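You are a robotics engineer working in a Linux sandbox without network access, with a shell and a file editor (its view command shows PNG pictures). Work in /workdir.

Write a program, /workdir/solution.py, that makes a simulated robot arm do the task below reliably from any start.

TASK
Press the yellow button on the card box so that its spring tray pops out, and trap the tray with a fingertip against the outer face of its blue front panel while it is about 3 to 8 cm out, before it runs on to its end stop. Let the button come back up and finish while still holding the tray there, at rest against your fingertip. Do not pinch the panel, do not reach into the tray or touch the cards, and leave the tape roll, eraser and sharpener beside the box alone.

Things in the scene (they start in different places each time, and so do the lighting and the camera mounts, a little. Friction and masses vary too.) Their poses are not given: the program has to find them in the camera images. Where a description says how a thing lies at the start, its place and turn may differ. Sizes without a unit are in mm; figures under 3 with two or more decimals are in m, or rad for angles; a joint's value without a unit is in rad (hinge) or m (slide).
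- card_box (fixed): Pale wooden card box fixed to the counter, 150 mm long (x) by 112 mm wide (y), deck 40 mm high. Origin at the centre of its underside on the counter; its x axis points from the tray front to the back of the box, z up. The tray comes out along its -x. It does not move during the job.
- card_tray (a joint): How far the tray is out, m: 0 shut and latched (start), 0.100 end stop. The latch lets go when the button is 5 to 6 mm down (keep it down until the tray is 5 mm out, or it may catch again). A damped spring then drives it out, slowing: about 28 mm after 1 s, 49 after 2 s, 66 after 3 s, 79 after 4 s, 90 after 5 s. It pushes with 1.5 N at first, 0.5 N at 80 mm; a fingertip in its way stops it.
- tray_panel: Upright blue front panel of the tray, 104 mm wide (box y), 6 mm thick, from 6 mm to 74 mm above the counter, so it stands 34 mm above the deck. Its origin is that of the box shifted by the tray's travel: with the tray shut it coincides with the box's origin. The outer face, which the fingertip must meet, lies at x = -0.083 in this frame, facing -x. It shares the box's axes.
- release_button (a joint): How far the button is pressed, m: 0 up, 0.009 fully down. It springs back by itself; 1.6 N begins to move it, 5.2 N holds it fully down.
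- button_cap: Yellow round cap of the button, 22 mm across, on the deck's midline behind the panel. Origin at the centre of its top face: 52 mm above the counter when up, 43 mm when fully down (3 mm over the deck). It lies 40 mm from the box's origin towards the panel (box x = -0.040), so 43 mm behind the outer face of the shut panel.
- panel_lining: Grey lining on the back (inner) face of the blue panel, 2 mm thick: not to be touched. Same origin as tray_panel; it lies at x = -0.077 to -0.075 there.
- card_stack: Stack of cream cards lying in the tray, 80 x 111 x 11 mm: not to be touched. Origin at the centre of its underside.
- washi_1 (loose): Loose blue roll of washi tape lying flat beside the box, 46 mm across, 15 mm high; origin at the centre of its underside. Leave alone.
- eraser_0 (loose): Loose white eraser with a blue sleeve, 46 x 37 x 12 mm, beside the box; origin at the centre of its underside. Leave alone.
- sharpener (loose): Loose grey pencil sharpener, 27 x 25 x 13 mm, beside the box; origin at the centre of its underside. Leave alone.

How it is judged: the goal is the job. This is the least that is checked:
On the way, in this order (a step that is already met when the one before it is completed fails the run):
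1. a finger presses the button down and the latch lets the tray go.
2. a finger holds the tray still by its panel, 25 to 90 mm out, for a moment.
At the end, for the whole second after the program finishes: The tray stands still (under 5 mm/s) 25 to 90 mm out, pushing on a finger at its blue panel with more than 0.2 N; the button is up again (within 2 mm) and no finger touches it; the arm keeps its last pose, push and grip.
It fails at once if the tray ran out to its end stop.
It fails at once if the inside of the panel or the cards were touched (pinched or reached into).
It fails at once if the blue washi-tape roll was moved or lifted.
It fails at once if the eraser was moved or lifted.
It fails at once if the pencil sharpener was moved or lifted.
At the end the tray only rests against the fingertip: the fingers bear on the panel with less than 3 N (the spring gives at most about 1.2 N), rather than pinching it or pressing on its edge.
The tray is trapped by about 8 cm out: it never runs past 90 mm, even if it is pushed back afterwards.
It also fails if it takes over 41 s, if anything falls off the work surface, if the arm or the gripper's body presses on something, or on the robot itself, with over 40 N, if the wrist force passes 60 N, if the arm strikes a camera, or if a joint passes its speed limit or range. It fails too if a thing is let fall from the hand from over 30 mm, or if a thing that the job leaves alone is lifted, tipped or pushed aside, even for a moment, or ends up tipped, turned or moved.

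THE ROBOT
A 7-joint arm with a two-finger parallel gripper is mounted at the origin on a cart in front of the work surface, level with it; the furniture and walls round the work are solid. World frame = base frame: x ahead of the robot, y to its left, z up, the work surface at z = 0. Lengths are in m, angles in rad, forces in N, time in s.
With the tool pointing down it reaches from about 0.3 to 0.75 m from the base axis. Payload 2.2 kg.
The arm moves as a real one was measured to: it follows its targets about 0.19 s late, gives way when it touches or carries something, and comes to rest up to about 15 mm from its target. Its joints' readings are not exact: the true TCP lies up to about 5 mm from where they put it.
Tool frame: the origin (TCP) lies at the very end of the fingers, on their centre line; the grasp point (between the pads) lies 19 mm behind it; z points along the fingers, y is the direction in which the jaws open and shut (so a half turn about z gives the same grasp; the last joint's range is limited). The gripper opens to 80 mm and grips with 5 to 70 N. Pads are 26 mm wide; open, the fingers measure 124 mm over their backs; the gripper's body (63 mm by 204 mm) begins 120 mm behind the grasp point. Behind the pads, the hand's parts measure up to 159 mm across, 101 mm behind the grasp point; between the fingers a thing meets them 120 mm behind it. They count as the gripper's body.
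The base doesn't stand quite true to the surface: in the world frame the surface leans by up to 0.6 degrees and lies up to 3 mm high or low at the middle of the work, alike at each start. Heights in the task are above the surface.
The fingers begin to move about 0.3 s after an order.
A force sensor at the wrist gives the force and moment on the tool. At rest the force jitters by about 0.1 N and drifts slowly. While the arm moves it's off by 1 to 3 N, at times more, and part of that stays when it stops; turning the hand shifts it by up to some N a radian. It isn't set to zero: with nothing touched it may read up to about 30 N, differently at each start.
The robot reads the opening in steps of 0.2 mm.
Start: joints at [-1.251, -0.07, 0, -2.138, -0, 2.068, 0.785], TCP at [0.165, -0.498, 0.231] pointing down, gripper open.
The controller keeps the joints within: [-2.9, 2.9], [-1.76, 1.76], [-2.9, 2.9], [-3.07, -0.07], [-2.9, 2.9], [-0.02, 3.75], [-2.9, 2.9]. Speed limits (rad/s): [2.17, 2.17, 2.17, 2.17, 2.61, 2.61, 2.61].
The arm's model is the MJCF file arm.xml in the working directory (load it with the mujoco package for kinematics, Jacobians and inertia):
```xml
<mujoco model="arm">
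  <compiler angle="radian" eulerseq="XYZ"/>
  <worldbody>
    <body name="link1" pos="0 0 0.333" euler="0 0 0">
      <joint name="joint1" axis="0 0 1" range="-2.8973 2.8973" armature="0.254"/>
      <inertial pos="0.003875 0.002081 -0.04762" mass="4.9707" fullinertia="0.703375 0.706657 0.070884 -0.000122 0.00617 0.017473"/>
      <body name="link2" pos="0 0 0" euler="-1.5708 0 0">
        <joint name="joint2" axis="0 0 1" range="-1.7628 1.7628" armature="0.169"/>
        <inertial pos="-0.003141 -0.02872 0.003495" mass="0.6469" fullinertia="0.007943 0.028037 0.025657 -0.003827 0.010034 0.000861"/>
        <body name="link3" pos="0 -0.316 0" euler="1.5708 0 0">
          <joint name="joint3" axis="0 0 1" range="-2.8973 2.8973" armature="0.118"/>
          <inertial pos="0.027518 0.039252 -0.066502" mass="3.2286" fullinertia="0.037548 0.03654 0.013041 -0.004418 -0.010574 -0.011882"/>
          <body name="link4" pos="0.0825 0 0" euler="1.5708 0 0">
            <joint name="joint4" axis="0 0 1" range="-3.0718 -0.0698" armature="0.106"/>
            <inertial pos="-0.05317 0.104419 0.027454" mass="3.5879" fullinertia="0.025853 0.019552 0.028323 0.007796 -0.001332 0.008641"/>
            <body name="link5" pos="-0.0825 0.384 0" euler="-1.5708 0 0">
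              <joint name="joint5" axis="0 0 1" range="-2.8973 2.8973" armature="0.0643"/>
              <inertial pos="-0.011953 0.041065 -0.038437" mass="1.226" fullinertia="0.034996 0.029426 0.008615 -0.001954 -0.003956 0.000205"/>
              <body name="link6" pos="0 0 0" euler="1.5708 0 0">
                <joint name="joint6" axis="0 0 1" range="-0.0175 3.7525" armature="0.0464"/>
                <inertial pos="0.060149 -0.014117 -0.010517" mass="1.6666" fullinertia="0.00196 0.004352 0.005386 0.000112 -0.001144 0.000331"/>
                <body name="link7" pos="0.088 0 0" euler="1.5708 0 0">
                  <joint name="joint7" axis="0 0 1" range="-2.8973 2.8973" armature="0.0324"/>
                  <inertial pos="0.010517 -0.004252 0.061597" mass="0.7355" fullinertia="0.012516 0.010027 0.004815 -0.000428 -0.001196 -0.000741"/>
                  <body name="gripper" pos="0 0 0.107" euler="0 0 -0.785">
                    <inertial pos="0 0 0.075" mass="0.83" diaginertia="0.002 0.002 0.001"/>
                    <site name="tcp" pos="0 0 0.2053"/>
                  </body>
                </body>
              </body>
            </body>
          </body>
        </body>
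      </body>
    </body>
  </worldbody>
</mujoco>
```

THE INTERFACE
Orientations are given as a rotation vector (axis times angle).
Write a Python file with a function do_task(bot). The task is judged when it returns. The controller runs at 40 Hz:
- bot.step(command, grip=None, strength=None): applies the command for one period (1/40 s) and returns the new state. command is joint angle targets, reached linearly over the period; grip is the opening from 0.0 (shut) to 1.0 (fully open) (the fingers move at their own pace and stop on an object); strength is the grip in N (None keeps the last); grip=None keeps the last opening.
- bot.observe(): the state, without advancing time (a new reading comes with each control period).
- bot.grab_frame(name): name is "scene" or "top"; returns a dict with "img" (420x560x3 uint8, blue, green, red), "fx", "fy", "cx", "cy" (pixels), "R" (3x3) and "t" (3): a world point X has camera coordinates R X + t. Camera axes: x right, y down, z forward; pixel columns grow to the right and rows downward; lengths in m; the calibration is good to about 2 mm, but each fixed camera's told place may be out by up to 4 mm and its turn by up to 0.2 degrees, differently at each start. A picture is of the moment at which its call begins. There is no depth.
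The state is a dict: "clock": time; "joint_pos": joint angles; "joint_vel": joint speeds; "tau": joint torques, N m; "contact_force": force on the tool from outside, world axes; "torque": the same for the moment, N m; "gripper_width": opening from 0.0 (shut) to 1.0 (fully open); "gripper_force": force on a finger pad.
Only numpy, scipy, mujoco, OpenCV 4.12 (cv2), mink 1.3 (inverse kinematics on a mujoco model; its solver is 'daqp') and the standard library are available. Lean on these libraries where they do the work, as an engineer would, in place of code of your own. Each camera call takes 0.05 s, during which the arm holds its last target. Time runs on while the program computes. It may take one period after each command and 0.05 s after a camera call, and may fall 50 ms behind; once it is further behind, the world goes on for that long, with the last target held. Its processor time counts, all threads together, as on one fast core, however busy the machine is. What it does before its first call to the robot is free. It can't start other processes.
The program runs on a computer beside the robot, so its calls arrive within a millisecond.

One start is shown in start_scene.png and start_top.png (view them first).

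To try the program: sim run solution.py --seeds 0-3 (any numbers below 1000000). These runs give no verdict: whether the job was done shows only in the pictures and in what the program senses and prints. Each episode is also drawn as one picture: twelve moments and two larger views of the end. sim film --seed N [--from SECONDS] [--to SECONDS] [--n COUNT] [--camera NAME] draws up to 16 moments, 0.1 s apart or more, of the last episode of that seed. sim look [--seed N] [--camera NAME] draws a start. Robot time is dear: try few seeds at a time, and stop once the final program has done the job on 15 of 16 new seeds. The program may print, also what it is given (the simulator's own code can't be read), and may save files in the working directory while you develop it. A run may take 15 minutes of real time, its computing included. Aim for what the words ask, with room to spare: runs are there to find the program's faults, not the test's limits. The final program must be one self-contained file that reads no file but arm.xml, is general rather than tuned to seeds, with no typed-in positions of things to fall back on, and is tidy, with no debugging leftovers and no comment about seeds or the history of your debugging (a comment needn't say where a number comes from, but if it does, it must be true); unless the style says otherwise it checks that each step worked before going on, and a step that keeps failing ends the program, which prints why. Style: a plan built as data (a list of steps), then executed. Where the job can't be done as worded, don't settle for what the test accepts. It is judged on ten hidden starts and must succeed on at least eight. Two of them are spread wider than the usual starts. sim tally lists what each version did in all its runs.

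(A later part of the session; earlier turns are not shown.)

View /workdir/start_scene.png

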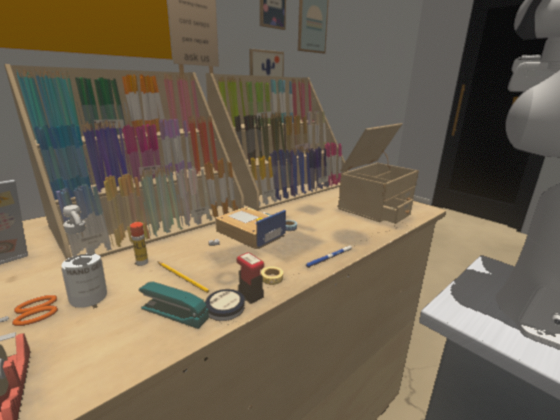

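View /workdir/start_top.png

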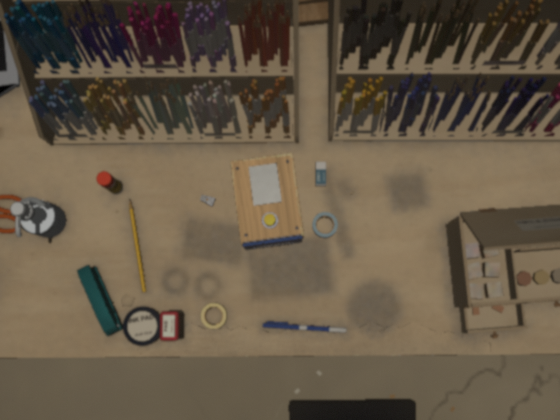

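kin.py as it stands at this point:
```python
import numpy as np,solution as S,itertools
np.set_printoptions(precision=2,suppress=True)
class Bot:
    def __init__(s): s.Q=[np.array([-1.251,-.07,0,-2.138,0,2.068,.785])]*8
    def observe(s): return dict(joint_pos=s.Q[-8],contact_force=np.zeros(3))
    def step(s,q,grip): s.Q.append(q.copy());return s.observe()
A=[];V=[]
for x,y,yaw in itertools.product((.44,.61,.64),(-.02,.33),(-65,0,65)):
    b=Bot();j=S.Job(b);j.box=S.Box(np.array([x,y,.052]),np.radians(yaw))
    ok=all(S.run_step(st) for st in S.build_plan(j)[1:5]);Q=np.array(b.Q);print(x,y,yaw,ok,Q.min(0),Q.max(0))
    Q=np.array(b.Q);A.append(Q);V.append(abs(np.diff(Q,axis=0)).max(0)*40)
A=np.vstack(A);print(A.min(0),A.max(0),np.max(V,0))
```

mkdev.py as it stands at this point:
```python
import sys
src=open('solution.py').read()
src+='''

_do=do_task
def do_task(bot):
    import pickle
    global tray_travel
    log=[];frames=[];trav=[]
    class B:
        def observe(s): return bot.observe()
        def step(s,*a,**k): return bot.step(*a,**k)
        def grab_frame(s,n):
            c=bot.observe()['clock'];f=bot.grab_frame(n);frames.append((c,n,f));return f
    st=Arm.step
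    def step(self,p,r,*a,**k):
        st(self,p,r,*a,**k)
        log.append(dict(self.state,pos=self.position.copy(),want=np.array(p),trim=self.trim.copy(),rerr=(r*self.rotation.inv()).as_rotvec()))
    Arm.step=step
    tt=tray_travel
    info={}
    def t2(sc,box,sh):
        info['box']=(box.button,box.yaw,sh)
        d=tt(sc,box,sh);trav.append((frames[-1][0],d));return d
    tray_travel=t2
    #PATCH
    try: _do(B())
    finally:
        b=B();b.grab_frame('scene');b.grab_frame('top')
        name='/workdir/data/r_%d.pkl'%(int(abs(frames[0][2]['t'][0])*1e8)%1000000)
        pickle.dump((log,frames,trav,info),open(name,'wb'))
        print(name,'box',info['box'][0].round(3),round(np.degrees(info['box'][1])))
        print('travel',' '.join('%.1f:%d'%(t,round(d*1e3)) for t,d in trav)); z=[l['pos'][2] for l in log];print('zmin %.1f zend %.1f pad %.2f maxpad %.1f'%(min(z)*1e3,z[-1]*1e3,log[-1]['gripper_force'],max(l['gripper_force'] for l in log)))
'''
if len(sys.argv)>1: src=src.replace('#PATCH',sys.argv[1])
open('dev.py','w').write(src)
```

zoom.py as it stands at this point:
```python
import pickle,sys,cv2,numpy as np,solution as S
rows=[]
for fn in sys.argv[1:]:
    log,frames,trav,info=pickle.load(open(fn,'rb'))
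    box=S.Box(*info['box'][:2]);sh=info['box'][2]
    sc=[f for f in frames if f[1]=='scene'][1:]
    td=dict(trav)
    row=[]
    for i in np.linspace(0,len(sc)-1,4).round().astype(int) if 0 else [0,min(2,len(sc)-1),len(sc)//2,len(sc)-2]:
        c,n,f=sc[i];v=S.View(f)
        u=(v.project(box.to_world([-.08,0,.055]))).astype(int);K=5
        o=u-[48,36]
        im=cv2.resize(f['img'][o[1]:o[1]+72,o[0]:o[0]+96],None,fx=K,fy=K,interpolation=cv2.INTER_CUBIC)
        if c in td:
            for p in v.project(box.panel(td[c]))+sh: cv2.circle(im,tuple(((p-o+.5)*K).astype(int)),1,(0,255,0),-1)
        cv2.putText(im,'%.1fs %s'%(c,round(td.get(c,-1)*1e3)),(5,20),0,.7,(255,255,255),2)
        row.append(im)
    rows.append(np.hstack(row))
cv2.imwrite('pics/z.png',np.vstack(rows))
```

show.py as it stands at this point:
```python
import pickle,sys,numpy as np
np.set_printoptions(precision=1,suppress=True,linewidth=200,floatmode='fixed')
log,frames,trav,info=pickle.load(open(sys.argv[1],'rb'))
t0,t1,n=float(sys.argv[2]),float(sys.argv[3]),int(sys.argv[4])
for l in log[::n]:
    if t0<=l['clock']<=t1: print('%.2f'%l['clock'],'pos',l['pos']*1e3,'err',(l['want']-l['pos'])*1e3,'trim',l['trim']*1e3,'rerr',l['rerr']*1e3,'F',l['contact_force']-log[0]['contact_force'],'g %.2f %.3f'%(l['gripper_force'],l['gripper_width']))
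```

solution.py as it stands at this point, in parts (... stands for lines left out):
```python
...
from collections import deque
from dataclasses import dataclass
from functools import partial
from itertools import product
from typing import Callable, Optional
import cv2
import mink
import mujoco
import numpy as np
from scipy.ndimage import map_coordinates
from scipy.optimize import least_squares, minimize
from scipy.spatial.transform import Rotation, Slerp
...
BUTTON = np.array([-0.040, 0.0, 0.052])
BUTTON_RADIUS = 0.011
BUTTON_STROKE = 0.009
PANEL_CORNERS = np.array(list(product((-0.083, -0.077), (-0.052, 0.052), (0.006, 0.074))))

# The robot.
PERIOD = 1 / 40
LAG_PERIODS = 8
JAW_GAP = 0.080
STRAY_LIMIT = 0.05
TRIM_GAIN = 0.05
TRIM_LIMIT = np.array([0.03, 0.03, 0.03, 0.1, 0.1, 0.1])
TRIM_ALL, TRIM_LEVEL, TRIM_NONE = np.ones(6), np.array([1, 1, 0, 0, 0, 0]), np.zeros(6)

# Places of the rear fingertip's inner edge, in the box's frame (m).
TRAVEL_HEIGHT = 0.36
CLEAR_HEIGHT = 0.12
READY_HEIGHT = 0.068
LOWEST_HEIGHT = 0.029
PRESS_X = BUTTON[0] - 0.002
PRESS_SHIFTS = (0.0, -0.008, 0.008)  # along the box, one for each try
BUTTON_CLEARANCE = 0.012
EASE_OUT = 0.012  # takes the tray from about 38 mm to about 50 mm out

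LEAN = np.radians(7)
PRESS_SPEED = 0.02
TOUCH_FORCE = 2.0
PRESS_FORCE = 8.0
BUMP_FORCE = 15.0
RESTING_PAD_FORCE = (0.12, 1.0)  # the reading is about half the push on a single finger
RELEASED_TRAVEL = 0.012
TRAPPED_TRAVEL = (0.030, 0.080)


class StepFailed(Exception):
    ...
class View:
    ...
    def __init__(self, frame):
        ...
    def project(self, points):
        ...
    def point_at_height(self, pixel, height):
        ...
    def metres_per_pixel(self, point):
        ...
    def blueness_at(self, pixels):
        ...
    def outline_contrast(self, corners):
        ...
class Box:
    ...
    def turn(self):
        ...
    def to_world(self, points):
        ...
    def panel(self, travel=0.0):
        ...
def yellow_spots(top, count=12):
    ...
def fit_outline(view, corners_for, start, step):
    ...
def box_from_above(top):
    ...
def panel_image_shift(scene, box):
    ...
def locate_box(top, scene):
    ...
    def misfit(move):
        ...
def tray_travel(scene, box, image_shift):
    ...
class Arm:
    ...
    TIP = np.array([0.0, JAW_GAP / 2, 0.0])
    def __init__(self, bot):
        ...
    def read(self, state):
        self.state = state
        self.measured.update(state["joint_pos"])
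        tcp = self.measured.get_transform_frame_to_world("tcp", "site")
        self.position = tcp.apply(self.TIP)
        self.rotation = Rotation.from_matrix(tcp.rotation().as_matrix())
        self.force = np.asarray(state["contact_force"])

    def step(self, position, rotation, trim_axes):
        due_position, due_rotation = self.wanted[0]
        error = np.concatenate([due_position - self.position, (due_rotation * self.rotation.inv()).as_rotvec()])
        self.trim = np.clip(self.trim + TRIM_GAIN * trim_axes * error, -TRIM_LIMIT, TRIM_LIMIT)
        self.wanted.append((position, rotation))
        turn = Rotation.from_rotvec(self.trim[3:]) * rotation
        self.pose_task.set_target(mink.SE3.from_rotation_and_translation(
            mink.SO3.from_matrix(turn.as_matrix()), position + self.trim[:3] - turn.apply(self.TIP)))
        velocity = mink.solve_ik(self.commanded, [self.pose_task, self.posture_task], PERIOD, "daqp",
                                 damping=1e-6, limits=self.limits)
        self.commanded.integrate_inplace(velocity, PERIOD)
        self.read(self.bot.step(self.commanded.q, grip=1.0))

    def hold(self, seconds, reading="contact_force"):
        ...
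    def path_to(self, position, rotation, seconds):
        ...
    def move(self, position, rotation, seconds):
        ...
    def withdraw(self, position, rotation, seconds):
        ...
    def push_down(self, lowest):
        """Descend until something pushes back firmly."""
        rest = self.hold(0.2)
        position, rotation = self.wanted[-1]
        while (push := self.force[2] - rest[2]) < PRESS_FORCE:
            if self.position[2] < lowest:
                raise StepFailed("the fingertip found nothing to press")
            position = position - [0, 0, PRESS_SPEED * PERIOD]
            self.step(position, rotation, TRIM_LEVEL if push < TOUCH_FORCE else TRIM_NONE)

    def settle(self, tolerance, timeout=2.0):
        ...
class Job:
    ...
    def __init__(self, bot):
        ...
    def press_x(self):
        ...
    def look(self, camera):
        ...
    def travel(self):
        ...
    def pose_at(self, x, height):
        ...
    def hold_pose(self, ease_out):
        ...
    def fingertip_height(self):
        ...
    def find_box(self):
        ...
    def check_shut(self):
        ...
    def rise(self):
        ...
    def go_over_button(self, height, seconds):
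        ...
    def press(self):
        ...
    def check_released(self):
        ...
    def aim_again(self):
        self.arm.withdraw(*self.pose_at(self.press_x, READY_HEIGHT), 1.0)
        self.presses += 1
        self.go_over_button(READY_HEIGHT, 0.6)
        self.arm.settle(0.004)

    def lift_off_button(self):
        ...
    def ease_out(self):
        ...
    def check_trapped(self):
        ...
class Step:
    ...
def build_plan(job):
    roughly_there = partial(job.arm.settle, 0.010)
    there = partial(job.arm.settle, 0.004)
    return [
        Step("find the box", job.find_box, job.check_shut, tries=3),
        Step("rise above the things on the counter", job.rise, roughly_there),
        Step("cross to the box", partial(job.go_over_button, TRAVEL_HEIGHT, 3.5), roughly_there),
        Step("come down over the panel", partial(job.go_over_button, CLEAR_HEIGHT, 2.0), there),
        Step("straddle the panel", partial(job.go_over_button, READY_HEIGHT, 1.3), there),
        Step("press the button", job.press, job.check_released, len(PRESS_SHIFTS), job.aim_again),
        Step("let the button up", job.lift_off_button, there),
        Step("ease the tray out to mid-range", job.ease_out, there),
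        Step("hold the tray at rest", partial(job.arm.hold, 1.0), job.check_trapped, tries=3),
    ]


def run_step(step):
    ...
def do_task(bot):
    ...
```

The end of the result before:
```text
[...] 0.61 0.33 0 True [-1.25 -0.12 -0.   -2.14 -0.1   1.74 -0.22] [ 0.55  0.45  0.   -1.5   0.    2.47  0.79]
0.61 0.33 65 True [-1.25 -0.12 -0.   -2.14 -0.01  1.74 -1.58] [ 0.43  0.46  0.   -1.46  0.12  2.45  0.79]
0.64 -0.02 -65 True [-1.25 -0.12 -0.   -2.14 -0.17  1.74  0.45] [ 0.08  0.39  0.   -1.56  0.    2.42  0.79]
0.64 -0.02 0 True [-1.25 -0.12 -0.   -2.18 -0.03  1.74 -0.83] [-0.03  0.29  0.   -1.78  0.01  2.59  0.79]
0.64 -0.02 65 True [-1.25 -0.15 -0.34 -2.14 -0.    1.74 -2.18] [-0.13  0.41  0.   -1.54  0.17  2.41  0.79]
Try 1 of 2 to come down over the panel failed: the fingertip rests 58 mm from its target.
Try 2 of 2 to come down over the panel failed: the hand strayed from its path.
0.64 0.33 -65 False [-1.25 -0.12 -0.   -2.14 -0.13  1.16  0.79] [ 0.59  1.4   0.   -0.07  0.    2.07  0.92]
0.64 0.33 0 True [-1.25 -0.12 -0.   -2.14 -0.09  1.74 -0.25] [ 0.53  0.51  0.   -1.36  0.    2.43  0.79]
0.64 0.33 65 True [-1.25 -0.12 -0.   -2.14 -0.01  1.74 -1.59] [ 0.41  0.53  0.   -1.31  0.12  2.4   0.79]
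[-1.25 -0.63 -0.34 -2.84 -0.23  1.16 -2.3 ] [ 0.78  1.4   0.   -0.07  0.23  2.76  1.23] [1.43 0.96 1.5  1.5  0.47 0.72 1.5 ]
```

```bash
cd /workdir; sed -i 's/TRAVEL_HEIGHT = 0.36/TRAVEL_HEIGHT = 0.33/; s/TRAVEL_HEIGHT, 3.5/TRAVEL_HEIGHT, 4.2/' solution.py; python kin.py | tail -5; python mkdev.py && sim run dev.py --seeds 60,46 | tee out.txt; python zoom.py $(grep -o 'data/r_[0-9]*.pkl' out.txt); cp $(grep -o '/workdir/pics/film.*46.png' out.txt) pics/last.png
```

View /workdir/pics/z.png

View /workdir/pics/last.png

```text
0.64 -0.02 65 True [-1.25 -0.15 -0.   -2.14 -0.    1.81 -2.18] [-0.13  0.41  0.   -1.62  0.17  2.41  0.79]
0.64 0.33 -65 True [-1.25 -0.12 -0.   -2.14 -0.14  1.48  0.79] [ 0.59  0.73  0.   -0.82  0.    2.12  1.  ]
0.64 0.33 0 True [-1.25 -0.12 -0.   -2.14 -0.09  1.82 -0.24] [ 0.53  0.51  0.   -1.45  0.    2.43  0.79]
0.64 0.33 65 True [-1.25 -0.12 -0.   -2.14 -0.01  1.82 -1.59] [ 0.41  0.53  0.   -1.4   0.12  2.4   0.79]
[-1.25 -0.63 -0.   -2.84 -0.23  1.48 -2.3 ] [ 0.78  0.73  0.   -0.82  0.23  2.76  1.23] [0.91 0.33 0.   0.58 0.09 0.6  1.38]
seed 60: ran (18.3 s)
  peaks (forces smoothed over 0.04 s; joint_speed as a share of its limit): {'wrist_N': 10.63, 'joint_speed': 0.41}
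  printed:
    The tray rests against the fingertip, 51 mm out.
    /workdir/data/r_785681.pkl box [0.541 0.086 0.052] 46
    travel 0.1:0 11.6:18 15.8:51 16.9:51
    zmin 42.8 zend 65.3 pad 0.44 maxpad 4.9
seed 46: ran (18.1 s)
  peaks (forces smoothed over 0.04 s; joint_speed as a share of its limit): {'wrist_N': 10.08, 'joint_speed': 0.35}
  printed:
    The tray rests against the fingertip, 52 mm out.
    /workdir/data/r_67528.pkl box [0.5   0.037 0.051] 26
    travel 0.1:0 11.4:14 15.6:52 16.6:52
    zmin 42.1 zend 64.9 pad 0.43 maxpad 4.5
seed 46 drawn, picture: /workdir/pics/film_21_46.png
seed 60 drawn, picture: /workdir/pics/film_21_60.png
2 run
```

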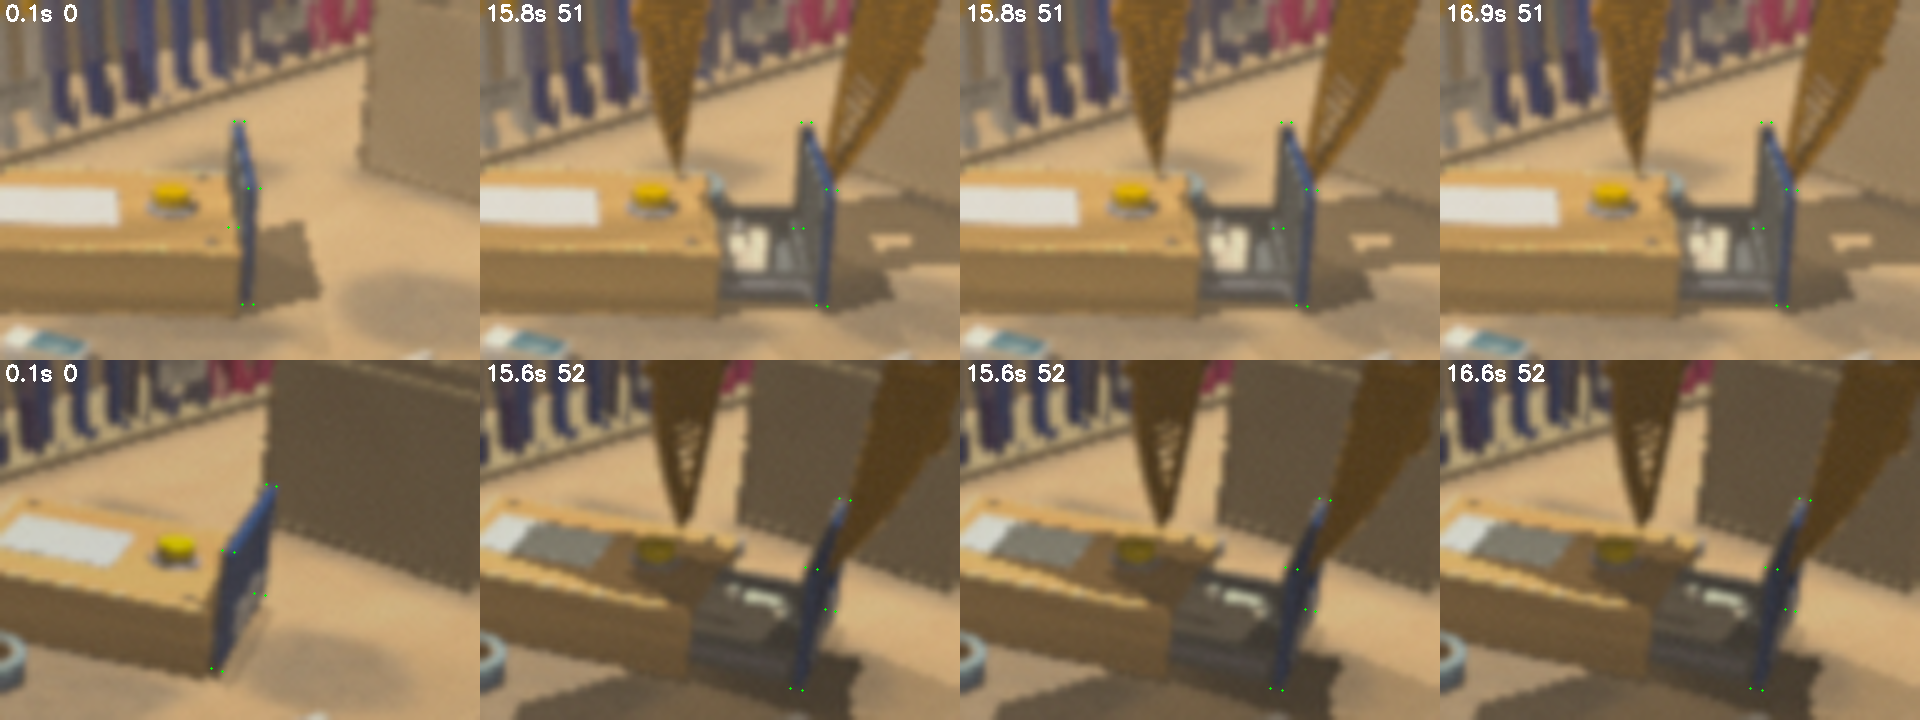

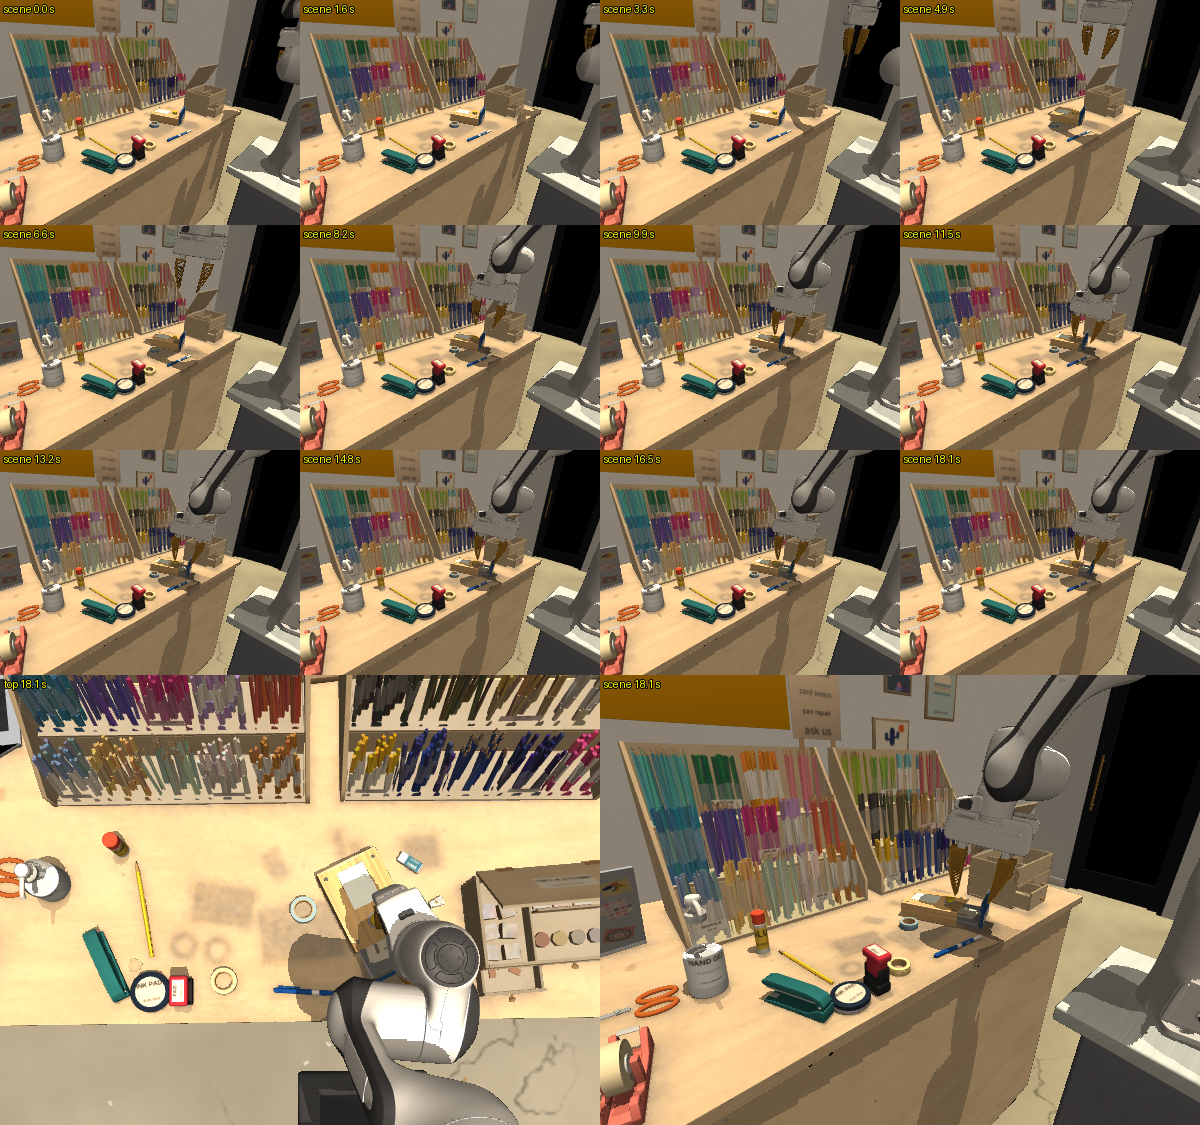

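```bash
cd /workdir; cat > marg.py <<'E'
import pickle,glob,numpy as np,solution as S
for fn in sorted(glob.glob('data/r_*.pkl')):
    log,frames,trav,info=pickle.load(open(fn,'rb'))
    if 'box' not in info: continue
    box=S.Box(*info['box'][:2]);sh=info['box'][2];td=dict(trav);o=[]
    for c,n,f in frames:
        if c in td and n=='scene':
            v=S.View(f);T=np.arange(-4,106)/1e3;C=np.array([v.outline_contrast(v.project(box.panel(t))+sh) for t in T])
            o.append('%.2f/%.2f'%(C.max(),C[abs(T-T[C.argmax()])>.012].max()))
    print(fn,round(np.degrees(box.yaw)),sh.round(1),o[:5])
E
python marg.py
python mkdev.py "global PRESS_X; PRESS_X+=0.016"; sim run dev.py --seeds 4 | tee out.txt; python mkdev.py "global PRESS_X; PRESS_X-=0.014"; sim run dev.py --seeds 5 | tee -a out.txt;  python zoom.py $(grep -o 'data/r_[0-9]*.pkl' out.txt)
```

View /workdir/pics/z.png

```text
data/r_171569.pkl -20 [0.2 1.7] ['0.38/0.20', '0.38/0.15', '0.32/0.13', '0.32/0.14']
data/r_212794.pkl -24 [-0.1 -0.5] ['0.28/0.08', '0.25/0.09', '0.21/0.06', '0.21/0.06']
data/r_266231.pkl -6 [-0.5  1.1] ['0.42/0.08', '0.26/0.04', '0.34/0.07', '0.34/0.07']
data/r_408450.pkl 18 [-0.5  0.3] ['0.42/0.01', '0.36/0.08', '0.22/0.11', '0.22/0.11']
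data/r_451489.pkl -19 [-0.7  0.2] ['0.33/0.11', '0.31/0.13', '0.28/0.11', '0.28/0.11']
data/r_67528.pkl 26 [0.1 1.3] ['0.29/0.00', '0.23/0.02', '0.19/0.03', '0.19/0.04']
data/r_785681.pkl 46 [0.3 0.4] ['0.22/0.00', '0.18/0.04', '0.21/0.06', '0.21/0.06']
data/r_868580.pkl 16 [-0.1  0.5] ['0.44/0.06', '0.28/0.14', '0.26/0.14', '0.24/0.14', '0.23/0.15']
data/r_912981.pkl -43 [-0.1  0.7] ['0.47/0.27', '0.41/0.23', '0.45/0.24', '0.45/0.24']
data/r_980149.pkl 0 [-1.1  0.8] ['0.39/0.14', '0.24/0.12', '0.26/0.08', '0.26/0.08']
seed 4: ran (23.72 s)
  peaks (forces smoothed over 0.04 s; joint_speed as a share of its limit): {'wrist_N': 13.0, 'joint_speed': 0.32}
  printed:
    Try 1 of 3 to press the button failed: the tray did not come out.
    The tray rests against the fingertip, 50 mm out.
    /workdir/data/r_333587.pkl box [0.585 0.165 0.052] -18
    travel 0.1:0 11.8:-1 12.0:-1 12.2:-1 12.4:-1 12.6:-1 12.8:-1 17.7:20 21.2:50 22.3:50
    zmin 41.5 zend 67.0 pad 0.45 maxpad 6.8
seed 4 drawn, picture: /workdir/pics/film_22_4.png
1 run
seed 5: ran (30.32 s)
  peaks (forces smoothed over 0.04 s; joint_speed as a share of its limit): {'wrist_N': 11.88, 'joint_speed': 0.32}
  printed:
    Try 1 of 3 to press the button failed: the tray did not come out.
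    Try 2 of 3 to press the button failed: the tray did not come out.
    The tray rests against the fingertip, 61 mm out.
    /workdir/data/r_303038.pkl box [0.57  0.151 0.052] -9
    travel 0.1:0 11.7:-2 11.9:-1 12.1:-2 12.3:-2 12.5:-1 12.7:-1 17.7:-1 17.9:-1 18.1:-1 18.3:-1 18.5:-1 18.7:-1 23.4:19 27.8:61 28.9:61
    zmin 41.0 zend 64.8 pad 0.38 maxpad 5.4
seed 5 drawn, picture: /workdir/pics/film_23_5.png
1 run
```

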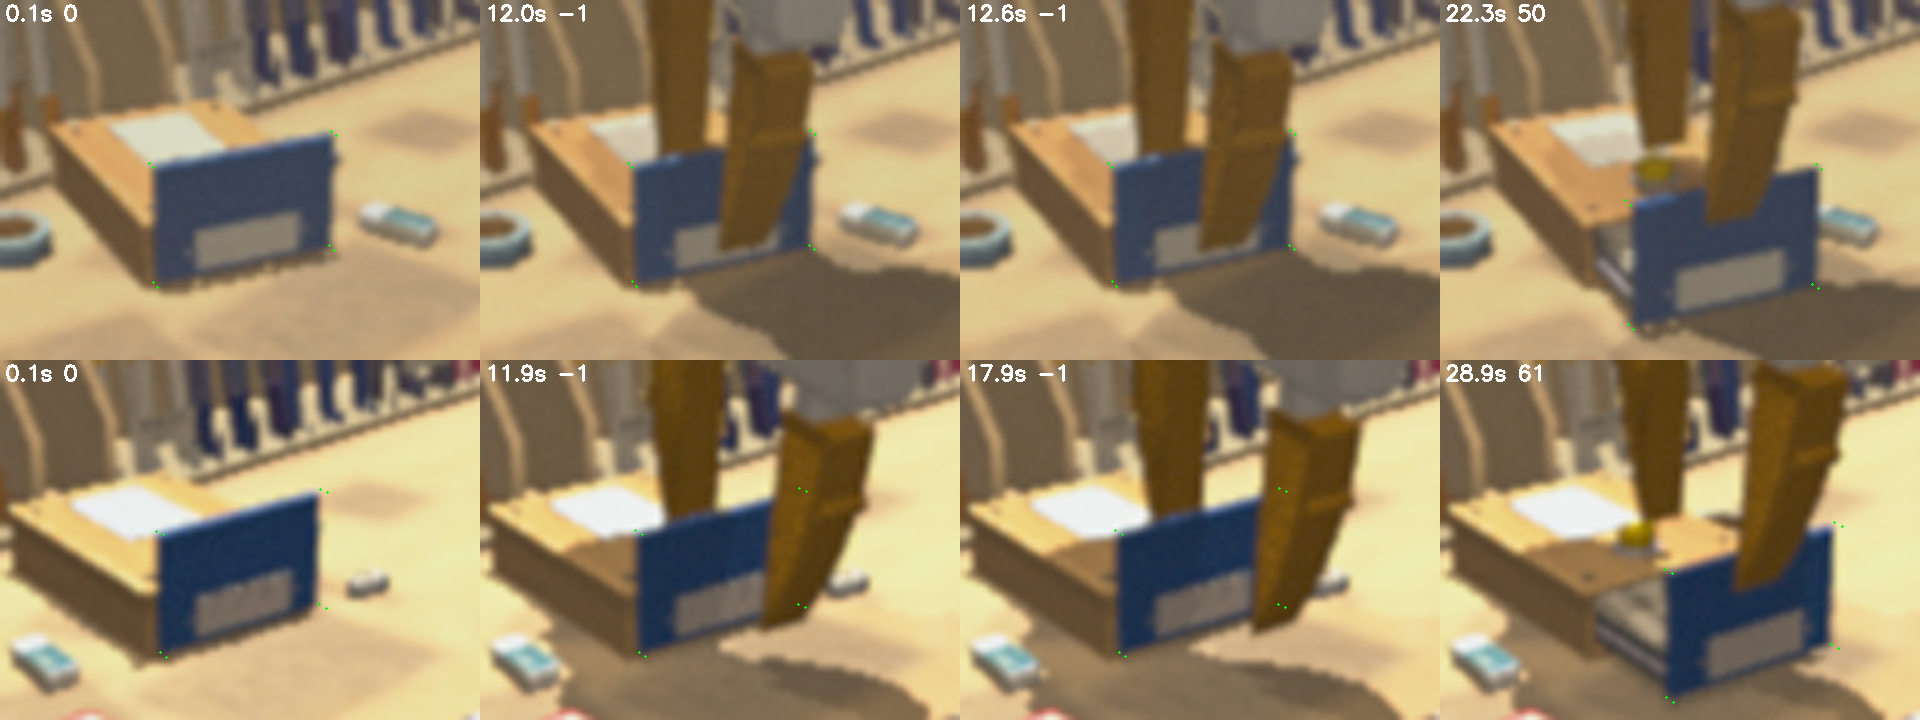

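```bash
cd /workdir; cat > aim.py <<'E'
import pickle,glob,sys,numpy as np,solution as S
np.set_printoptions(precision=1,suppress=True)
for fn in sys.argv[1:] or sorted(glob.glob('data/r_*.pkl')):
    log,frames,trav,info=pickle.load(open(fn,'rb'))
    box=S.Box(*info['box'][:2]);loc=lambda p:(box.turn.inv().apply(p-box.button)+S.BUTTON)*1e3
    l=log[-1];p=loc(l['pos']);z=min(log,key=lambda l:l['pos'][2])
    print(fn,'press',loc(z['pos']),'end',p,'expected %.1f seen %.0f'%(-p[0]+79.4-83,trav[-1][1]*1e3),'width',l['gripper_width'].__round__(3))
E
python aim.py; python show.py data/r_333587.pkl 9.5 22 10
```

```text
data/r_171569.pkl press [-41.3   0.4  45.6] end [-55.4   0.4  67.8] expected 51.8 seen 53 width 0.999
data/r_212794.pkl press [-41.3   0.5  43.1] end [-55.3   0.6  65.8] expected 51.7 seen 47 width 0.999
data/r_266231.pkl press [-41.2   0.6  44.5] end [-55.8  -0.   67.3] expected 52.2 seen 49 width 0.999
data/r_303038.pkl press [-64.5   0.9  40.6] end [-63.   -1.3  64.4] expected 59.4 seen 61 width 0.999
data/r_333587.pkl press [-22.5   0.6  41. ] end [-48.9  -1.3  66.5] expected 45.3 seen 50 width 0.999
data/r_408450.pkl press [-40.5   0.3  42.3] end [-55.    0.4  65.2] expected 51.4 seen 51 width 0.999
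data/r_451489.pkl press [-41.7   0.4  45. ] end [-55.4   0.5  67.1] expected 51.8 seen 55 width 0.999
data/r_67528.pkl press [-40.3  -0.1  43.5] end [-55.1  -0.5  66.2] expected 51.5 seen 52 width 0.999
data/r_785681.pkl press [-41.   -0.2  43.1] end [-55.   -0.7  65.6] expected 51.4 seen 51 width 0.999
data/r_868580.pkl press [-43.3   0.6  43.2] end [-55.7  -0.3  49.9] expected 52.1 seen 54 width 0.999
data/r_912981.pkl press [-41.5   0.5  44.7] end [-54.8   1.4  66.8] expected 51.2 seen 53 width 0.999
data/r_980149.pkl press [-41.1   0.7  44.2] end [-55.7  -0.1  66.7] expected 52.1 seen 51 width 0.999
9.68 pos [598.9 161.0  66.6] err [-0.5 -0.4 -0.6] trim [  5.4  -2.0   1.1  -1.6 -22.8  -5.1] rerr [ 0.6 -0.0  0.1] F [2.1 0.6 0.5] g 0.00 0.999
9.93 pos [599.0 161.0  65.6] err [-0.7 -0.3 -4.6] trim [  5.0  -2.2   1.1  -1.6 -22.8  -5.1] rerr [0.5 1.2 0.1] F [2.2 0.8 0.7] g 0.00 0.999
10.18 pos [598.5 160.7  60.4] err [-0.1 -0.1 -4.4] trim [  4.8  -2.3   1.1  -1.6 -22.8  -5.1] rerr [0.9 1.0 0.2] F [2.0 0.7 0.7] g 0.00 0.999
10.43 pos [598.4 160.6  55.0] err [-0.0  0.1 -4.0] trim [  4.8  -2.3   1.1  -1.6 -22.8  -5.1] rerr [1.1 0.8 0.2] F [1.8 0.7 0.2] g 0.03 0.999
10.68 pos [599.1 160.4  50.9] err [-0.8  0.2 -4.9] trim [  4.6  -2.3   1.1  -1.6 -22.8  -5.1] rerr [1.0 2.8 0.3] F [2.4 0.7 0.7] g 0.13 0.999
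10.93 pos [599.5 160.5  46.3] err [-1.1  0.2 -5.3] trim [  4.2  -2.2   1.1  -1.6 -22.8  -5.1] rerr [1.1 4.0 0.4] F [2.5 1.0 0.6] g 0.24 0.999
11.18 pos [600.0 160.5  43.8] err [-1.6  0.2 -7.8] trim [  3.9  -2.1   1.1  -1.6 -22.8  -5.1] rerr [1.3 6.4 1.0] F [0.9 0.7 4.3] g 1.93 0.999
11.43 pos [600.0 160.5  43.4] err [ -1.7   0.2 -12.4] trim [  3.9  -2.1   1.1  -1.6 -22.8  -5.1] rerr [1.1 9.7 1.4] F [0.1 0.7 6.4] g 2.91 0.999
11.68 pos [600.1 160.5  42.9] err [ -1.7   0.1 -16.9] trim [  3.9  -2.1   1.1  -1.6 -22.8  -5.1] rerr [ 1.0 13.2  1.9] F [-0.7  0.4  8.7] g 4.23 0.999
11.97 pos [602.0 160.1  41.7] err [ -3.6   0.5 -15.7] trim [  3.9  -2.1   1.1  -1.6 -22.8  -5.1] rerr [-0.4 19.8  2.5] F [-2.7  0.6 12.0] g 6.07 0.999
12.32 pos [602.0 160.1  41.7] err [ -3.6   0.5 -15.7] trim [  3.9  -2.1   1.1  -1.6 -22.8  -5.1] rerr [-0.4 19.8  2.6] F [-2.8  0.6 12.2] g 6.03 0.999
12.62 pos [602.0 160.1  41.7] err [ -3.6   0.5 -15.7] trim [  3.9  -2.1   1.1  -1.6 -22.8  -5.1] rerr [-0.4 19.8  2.6] F [-2.9  0.7 12.2] g 6.02 0.999
12.97 pos [602.0 160.1  41.7] err [ -3.6   0.5 -15.3] trim [  3.9  -2.1   1.1  -1.6 -22.8  -5.1] rerr [-0.4 19.8  2.6] F [-2.8  0.6 12.2] g 6.02 0.999
13.22 pos [602.0 160.1  41.8] err [-3.7  0.5 -5.9] trim [  3.9  -2.1   1.1  -1.6 -22.8  -5.1] rerr [-0.5 20.1  2.6] F [-2.9  0.6 10.5] g 5.27 0.999
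13.47 pos [602.6 160.3  43.0] err [-4.2  0.4 12.0] trim [  3.9  -2.1   1.1  -1.6 -22.8  -5.1] rerr [-1.1 21.8  2.6] F [1.7 0.8 1.4] g 0.70 0.999
13.72 pos [604.3 160.5  50.0] err [-5.9  0.2 17.3] trim [  3.9  -2.1   1.1  -1.6 -22.8  -5.1] rerr [-2.1 27.9  3.3] F [2.2 0.7 0.1] g 0.00 0.999
13.97 pos [605.3 159.7  62.0] err [-7.0  1.0  6.5] trim [  3.9  -2.1   1.1  -1.6 -22.8  -5.1] rerr [-0.8 32.4  5.2] F [2.0 1.0 0.7] g 0.00 0.999
14.22 pos [604.9 159.3  63.2] err [-7.4  1.6  5.3] trim [  1.8  -1.8   2.6  -1.7 -13.0  -3.4] rerr [ 0.2 31.3  5.7] F [2.3 1.0 0.3] g 0.00 0.999
14.47 pos [601.5 157.4  63.1] err [-9.2  5.3  5.4] trim [-1.0 -0.6  5.4 -0.4  0.2 -0.3] rerr [ 5.9 20.0  7.5] F [2.3 0.4 0.6] g 0.00 0.999
14.72 pos [597.6 159.7  67.1] err [-6.9  3.5  1.4] trim [-4.0  1.6  7.3  2.9  7.9  3.8] rerr [ 6.0 10.4  7.6] F [ 2.1  0.8 -0.1] g 0.00 0.999
14.97 pos [594.8 162.9  69.4] err [-4.0  0.2 -0.9] trim [-6.7  2.4  7.3  5.2 11.7  6.8] rerr [3.3 4.4 3.8] F [2.5 0.5 0.1] g 0.00 0.999
15.22 pos [592.5 163.1  68.8] err [-1.8  0.1 -0.3] trim [-7.6  2.4  7.1  6.0 12.6  7.5] rerr [1.8 0.6 1.5] F [2.2 0.7 0.0] g 0.00 0.999
15.47 pos [591.6 162.8  68.3] err [-0.8  0.3 -3.3] trim [-8.0  2.5  7.1  6.0 12.6  7.5] rerr [ 1.9 -0.9  1.1] F [2.3 0.9 0.2] g 0.00 0.999
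15.72 pos [588.8 162.0  65.9] err [ 1.9  1.2 -5.9] trim [-7.9  2.8  7.1  6.0 12.6  7.5] rerr [ 3.7 -5.9  0.9] F [2.2 0.6 0.5] g 0.00 0.999
15.97 pos [586.2 161.3  63.8] err [ 4.5  1.8 -8.8] trim [-6.3  3.6  7.1  6.0 12.6  7.5] rerr [  5.2 -10.4   0.6] F [1.9 0.9 0.0] g 0.00 0.999
16.23 pos [584.8 161.0  61.3] err [  5.9   2.2 -11.3] trim [-3.7  4.6  7.1  6.0 12.6  7.5] rerr [  6.6 -14.5   0.4] F [1.6 1.1 0.3] g 0.00 0.999
16.48 pos [582.6 160.2  55.6] err [  8.2   2.9 -10.6] trim [-0.2  5.8  7.1  6.0 12.6  7.5] rerr [  9.4 -22.9   0.3] F [1.9 0.7 0.8] g 0.00 0.999
16.73 pos [583.5 160.7  53.4] err [  7.2   2.5 -13.4] trim [ 1.0  6.3  7.1  6.0 12.6  7.5] rerr [  9.5 -23.7   0.1] F [0.7 0.2 2.8] g 1.35 0.999
16.98 pos [583.5 160.9  50.4] err [  7.3   2.3 -15.4] trim [ 1.0  6.3  7.1  6.0 12.6  7.5] rerr [  9.3 -24.9  -0.3] F [ 0.4 -0.6  3.5] g 1.50 0.999
17.23 pos [583.5 161.3  46.2] err [  7.2   1.9 -16.2] trim [ 1.0  6.3  7.1  6.0 12.6  7.5] rerr [  8.4 -25.3  -1.0] F [ 0.7 -1.9  4.7] g 2.26 0.999
17.48 pos [583.7 161.5  44.7] err [  7.1   1.6 -19.7] trim [ 1.0  6.3  7.1  6.0 12.6  7.5] rerr [  7.9 -24.9  -1.3] F [-0.6 -2.0  7.8] g 3.73 0.999
17.77 pos [583.8 161.6  44.5] err [  7.0   1.6 -21.0] trim [ 1.0  6.3  7.1  6.0 12.6  7.5] rerr [  7.7 -24.6  -1.4] F [-1.5 -2.2  9.9] g 4.75 0.999
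18.02 pos [583.8 161.6  44.5] err [  7.0   1.6 -15.5] trim [ 1.0  6.3  7.1  6.0 12.6  7.5] rerr [  7.7 -24.6  -1.4] F [-1.7 -2.3  9.9] g 4.75 0.999
18.27 pos [585.1 162.0  45.6] err [5.6 1.1 0.9] trim [ 1.0  6.3  7.1  6.0 12.6  7.5] rerr [  6.9 -22.2  -1.4] F [-0.7 -0.7  4.5] g 2.38 0.999
18.52 pos [589.5 163.6  52.4] err [ 1.2 -0.5  9.8] trim [ 1.0  6.3  7.1  6.0 12.6  7.5] rerr [  3.9 -12.3  -1.5] F [-0.5 -0.1  0.9] g 1.75 0.999
18.77 pos [591.0 164.7  60.3] err [-0.3 -1.6  5.2] trim [ 1.0  6.3  7.1  6.0 12.6  7.5] rerr [ 3.0 -8.5 -0.8] F [ 1.0  0.9 -0.6] g 0.62 0.999
19.02 pos [591.5 165.0  62.1] err [-0.7 -1.9  3.3] trim [ 0.9  6.0  7.6  6.3 11.5  7.5] rerr [ 2.6 -7.3 -0.6] F [ 1.0  0.9 -0.6] g 0.54 0.999
19.27 pos [591.6 165.1  62.4] err [-1.5 -1.7  3.1] trim [0.5 5.0 9.2 7.6 7.9 7.2] rerr [ 2.5 -6.9 -0.6] F [ 0.9  0.8 -0.8] g 0.57 0.999
19.52 pos [592.3 165.3  64.2] err [-6.2 -0.7  1.3] trim [-0.2  4.1 10.4  8.7  4.9  6.9] rerr [ 1.5 -4.2 -0.6] F [ 0.8  0.9 -0.7] g 0.62 0.999
19.77 pos [590.4 166.3  66.5] err [-9.2 -0.0 -1.0] trim [-2.6  3.4 10.6  9.3  3.3  6.2] rerr [ 0.9 -2.5 -3.0] F [ 1.6  0.9 -0.1] g 0.13 0.999
20.02 pos [584.4 167.0  68.6] err [-5.1 -0.2 -3.1] trim [-5.4  3.0  9.5  9.7  2.0  3.7] rerr [ 1.3 -3.7 -7.5] F [ 2.7  0.6 -0.2] g 0.00 0.999
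20.27 pos [578.9 166.3  67.9] err [ 0.4  0.5 -2.4] trim [-6.4  2.9  8.3 10.5 -0.1  0.3] rerr [ 2.9 -8.4 -9.4] F [2.2 0.8 0.6] g 0.00 0.999
20.52 pos [577.0 166.2  67.0] err [ 2.3  0.6 -1.5] trim [-6.4  2.9  8.3 10.5 -0.1  0.3] rerr [  3.8 -10.8 -10.3] F [1.8 1.2 0.8] g 0.34 0.999
20.77 pos [576.3 166.4  67.0] err [ 3.0  0.4 -1.6] trim [-6.4  2.9  8.3 10.5 -0.1  0.3] rerr [  3.9 -11.2 -11.0] F [1.5 1.2 0.8] g 0.42 0.999
21.02 pos [576.2 166.5  67.0] err [ 3.1  0.4 -1.5] trim [-6.4  2.9  8.3 10.5 -0.1  0.3] rerr [  3.9 -11.3 -11.2] F [1.0 1.2 0.8] g 0.44 0.999
21.32 pos [576.2 166.5  67.0] err [ 3.2  0.3 -1.5] trim [-6.4  2.9  8.3 10.5 -0.1  0.3] rerr [  4.0 -11.3 -11.2] F [1.2 1.0 1.0] g 0.45 0.999
21.57 pos [576.1 166.5  67.0] err [ 3.2  0.3 -1.5] trim [-6.4  2.9  8.3 10.5 -0.1  0.3] rerr [  4.0 -11.3 -11.2] F [1.2 1.1 0.9] g 0.45 0.999
21.82 pos [576.1 166.5  67.0] err [ 3.2  0.3 -1.5] trim [-6.4  2.9  8.3 10.5 -0.1  0.3] rerr [  4.0 -11.3 -11.2] F [1.2 1.2 1.0] g 0.45 0.999
```

```bash
cd /workdir; python - <<'E'
s=open('solution.py').read()
def r(a,b):
    global s
    assert a in s,a
    s=s.replace(a,b)
r("TRIM_ALL, TRIM_LEVEL, TRIM_NONE = np.ones(6), np.array([1, 1, 0, 0, 0, 0]), np.zeros(6)\n","")
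r("TOUCH_FORCE = 2.0\n","")
r('''    def step(self, position, rotation, trim_axes):
        due_position, due_rotation = self.wanted[0]
        error = np.concatenate([due_position - self.position, (due_rotation * self.rotation.inv()).as_rotvec()])
        self.trim = np.clip(self.trim + TRIM_GAIN * trim_axes * error, -TRIM_LIMIT, TRIM_LIMIT)
''','''    def step(self, position, rotation, trimming):
        if trimming:
            due_position, due_rotation = self.wanted[0]
            error = np.append(due_position - self.position, (due_rotation * self.rotation.inv()).as_rotvec())
            self.trim = np.clip(self.trim + TRIM_GAIN * error, -TRIM_LIMIT, TRIM_LIMIT)
''')
r("TRIM_LEVEL if push < TOUCH_FORCE else TRIM_NONE","TRIM_NONE")
r("(push := self.force[2] - rest[2])","self.force[2] - rest[2]")
r("TRIM_NONE","trimming=False");r("TRIM_ALL","trimming=True")
r('''        self.arm.withdraw(*self.pose_at(self.press_x, READY_HEIGHT), 1.0)
        self.presses += 1
        self.go_over_button(READY_HEIGHT, 0.6)
        self.arm.settle(0.004)
''','''        """Lift and shift along the box, keeping the trim, which suits a downward move."""
        self.arm.withdraw(*self.pose_at(self.press_x, READY_HEIGHT), 1.0)
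        self.presses += 1
        self.arm.withdraw(*self.pose_at(self.press_x, READY_HEIGHT), 0.5)
''')
r("READY_HEIGHT = 0.068","READY_HEIGHT = 0.072")
r("LAG_PERIODS = 8\n","LAG_PERIODS = 8  # the arm follows its targets about 0.19 s late\n")
r("LEAN = np.radians(7)\n","# The press and the checks (rad, m/s, N, m).\nLEAN = np.radians(7)\n")
open('solution.py','w').write(s)
E
python mkdev.py "global PRESS_X; PRESS_X+=0.017"; sim run dev.py --seeds 4; python show.py data/r_333587.pkl 9.5 19 12 | cut -c1-62,125-; sed -n 1,62p solution.py
```

```text
seed 4: ran (23.92 s)
  peaks (forces smoothed over 0.04 s; joint_speed as a share of its limit): {'wrist_N': 10.83, 'joint_speed': 0.32}
  printed:
    Try 1 of 3 to press the button failed: the tray did not come out.
    The tray rests against the fingertip, 48 mm out.
    /workdir/data/r_333587.pkl box [0.585 0.165 0.052] -18
    travel 0.1:0 11.8:-1 12.0:-1 12.2:-1 12.4:-1 12.6:-1 12.8:-1 17.3:18 21.4:48 22.5:48
    zmin 42.0 zend 66.2 pad 0.46 maxpad 5.5
seed 4 drawn, picture: /workdir/pics/film_24_4.png
1 run
9.78 pos [600.0 160.7  70.8] err [-0.7 -0.4 -2.8] trim [  5.4 .5] g 0.00 0.999
10.07 pos [599.9 160.7  66.7] err [-0.6 -0.3 -4.7] trim [  5.40.3] g 0.00 0.999
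10.38 pos [599.8 160.7  60.0] err [-0.5 -0.3 -4.0] trim [  5.40.1] g 0.00 0.999
10.68 pos [599.9 160.7  54.1] err [-0.6 -0.3 -4.1] trim [  5.40.5] g 0.00 0.999
10.97 pos [600.0 160.6  48.2] err [-0.7 -0.3 -4.2] trim [  5.40.4] g 0.01 0.999
11.28 pos [600.6 160.6  43.8] err [-1.3 -0.3 -5.8] trim [  5.44.0] g 1.63 0.999
11.57 pos [601.3 160.5  43.4] err [ -2.0  -0.2 -11.4] trim [  .3 2.1] g 1.22 0.999
11.93 pos [602.3 160.1  42.0] err [ -3.0   0.2 -12.0] trim [  .7  1.3  9.4] g 4.56 0.999
12.32 pos [602.3 160.1  42.0] err [ -3.0   0.2 -12.0] trim [  .6  1.3  9.3] g 4.52 0.999
12.72 pos [602.3 160.1  42.0] err [ -3.0   0.2 -12.0] trim [  .5  1.4  9.3] g 4.52 0.999
13.07 pos [602.3 160.1  42.0] err [-3.0  0.2 -9.5] trim [  5.4 1.4  9.2] g 4.52 0.999
13.38 pos [602.6 160.2  42.7] err [-3.3  0.1  8.5] trim [  5.4.2 3.9] g 1.75 0.999
13.68 pos [605.9 161.2  50.8] err [-6.6 -0.9 19.2] trim [  5.4.5 0.1] g 0.00 0.999
13.97 pos [607.7 160.6  66.3] err [-8.4 -0.3  6.2] trim [  5.4.0 0.7] g 0.00 0.999
14.28 pos [607.6 160.4  67.4] err [-10.7   0.7   5.1] trim [  1 0.9 0.4] g 0.00 0.999
14.57 pos [606.6 160.2  66.6] err [-14.9   2.7   5.9] trim [  2 0.7 0.5] g 0.00 0.999
14.88 pos [604.6 160.4  65.9] err [-12.9   2.4   6.6] trim [  2 0.7 0.1] g 0.00 0.999
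15.18 pos [604.2 160.3  65.8] err [-12.5   2.5   2.7] trim [  3 0.7 0.1] g 0.00 0.999
15.47 pos [600.9 159.3  63.0] err [-9.2  3.6 -0.5] trim [  5.4.0 0.2] g 0.00 0.999
15.78 pos [597.5 158.1  60.0] err [-5.8  4.7 -3.5] trim [  5.4.7 0.7] g 0.00 0.999
16.07 pos [594.8 157.2  55.2] err [-3.1  5.6 -4.7] trim [  5.40.4] g 0.01 0.999
16.38 pos [595.0 157.6  53.2] err [-3.3  5.3 -8.7] trim [  5.43  2.9] g 1.33 0.999
16.68 pos [595.0 158.0  48.8] err [ -3.3   4.9 -10.3] trim [  -1.3  3.9] g 1.72 0.999
16.98 pos [595.1 158.1  44.6] err [ -3.5   4.7 -12.1] trim [  -1.6  6.2] g 3.03 0.999
17.27 pos [595.4 158.1  44.1] err [ -3.7   4.7 -15.1] trim [  .5 -1.6  9.8] g 4.70 0.999
17.62 pos [595.4 158.1  44.1] err [ -3.7   4.7 -10.3] trim [  .6 -1.2  9.9] g 4.78 0.999
17.93 pos [595.7 158.2  44.7] err [-4.0  4.6  7.3] trim [  5.4-0.7  4.8] g 3.33 0.999
18.23 pos [598.6 158.9  51.3] err [-6.9  3.9 13.2] trim [  5.4 0.7 -1.2] g 0.77 0.999
18.52 pos [598.7 159.2  55.2] err [-7.0  3.6  9.9] trim [  5.4 0.6 -0.9] g 0.59 0.999
18.82 pos [597.7 159.3  56.6] err [-6.0  3.5  8.5] trim [ 1.7 1.2] g 0.39 0.999
"""Pop the card box's spring tray and trap it against a fingertip.

The open jaws straddle the blue panel, lined up with the tray's travel. The rear
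finger presses the button while the front finger already stands in the tray's
way, so the tray is caught however fast it runs. The hand then rises off the
button and the tray stays resting against the front fingertip.
"""
from collections import deque
from dataclasses import dataclass
from functools import partial
from itertools import product
from typing import Callable, Optional

import cv2
import mink
import mujoco
import numpy as np
from scipy.ndimage import map_coordinates
from scipy.optimize import least_squares, minimize
from scipy.spatial.transform import Rotation, Slerp

# The box, in its own frame (m).
BUTTON = np.array([-0.040, 0.0, 0.052])
BUTTON_RADIUS = 0.011
BUTTON_STROKE = 0.009
PANEL_CORNERS = np.array(list(product((-0.083, -0.077), (-0.052, 0.052), (0.006, 0.074))))

# The robot.
PERIOD = 1 / 40
LAG_PERIODS = 8  # the arm follows its targets about 0.19 s late
JAW_GAP = 0.080
STRAY_LIMIT = 0.05
TRIM_GAIN = 0.05
TRIM_LIMIT = np.array([0.03, 0.03, 0.03, 0.1, 0.1, 0.1])

# Places of the rear fingertip's inner edge, in the box's frame (m).
TRAVEL_HEIGHT = 0.33
CLEAR_HEIGHT = 0.12
READY_HEIGHT = 0.072
LOWEST_HEIGHT = 0.029
PRESS_X = BUTTON[0] - 0.002
PRESS_SHIFTS = (0.0, -0.008, 0.008)  # along the box, one for each try
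BUTTON_CLEARANCE = 0.012
EASE_OUT = 0.012  # takes the tray from about 38 mm to about 50 mm out

# The press and the checks (rad, m/s, N, m).
LEAN = np.radians(7)
PRESS_SPEED = 0.02
PRESS_FORCE = 8.0
BUMP_FORCE = 15.0
RESTING_PAD_FORCE = (0.12, 1.0)  # the reading is about half the push on a single finger
RELEASED_TRAVEL = 0.012
TRAPPED_TRAVEL = (0.030, 0.080)


class StepFailed(Exception):
    """A step did not have its intended effect."""


# ---------------------------------------------------------------- vision

class View:
```

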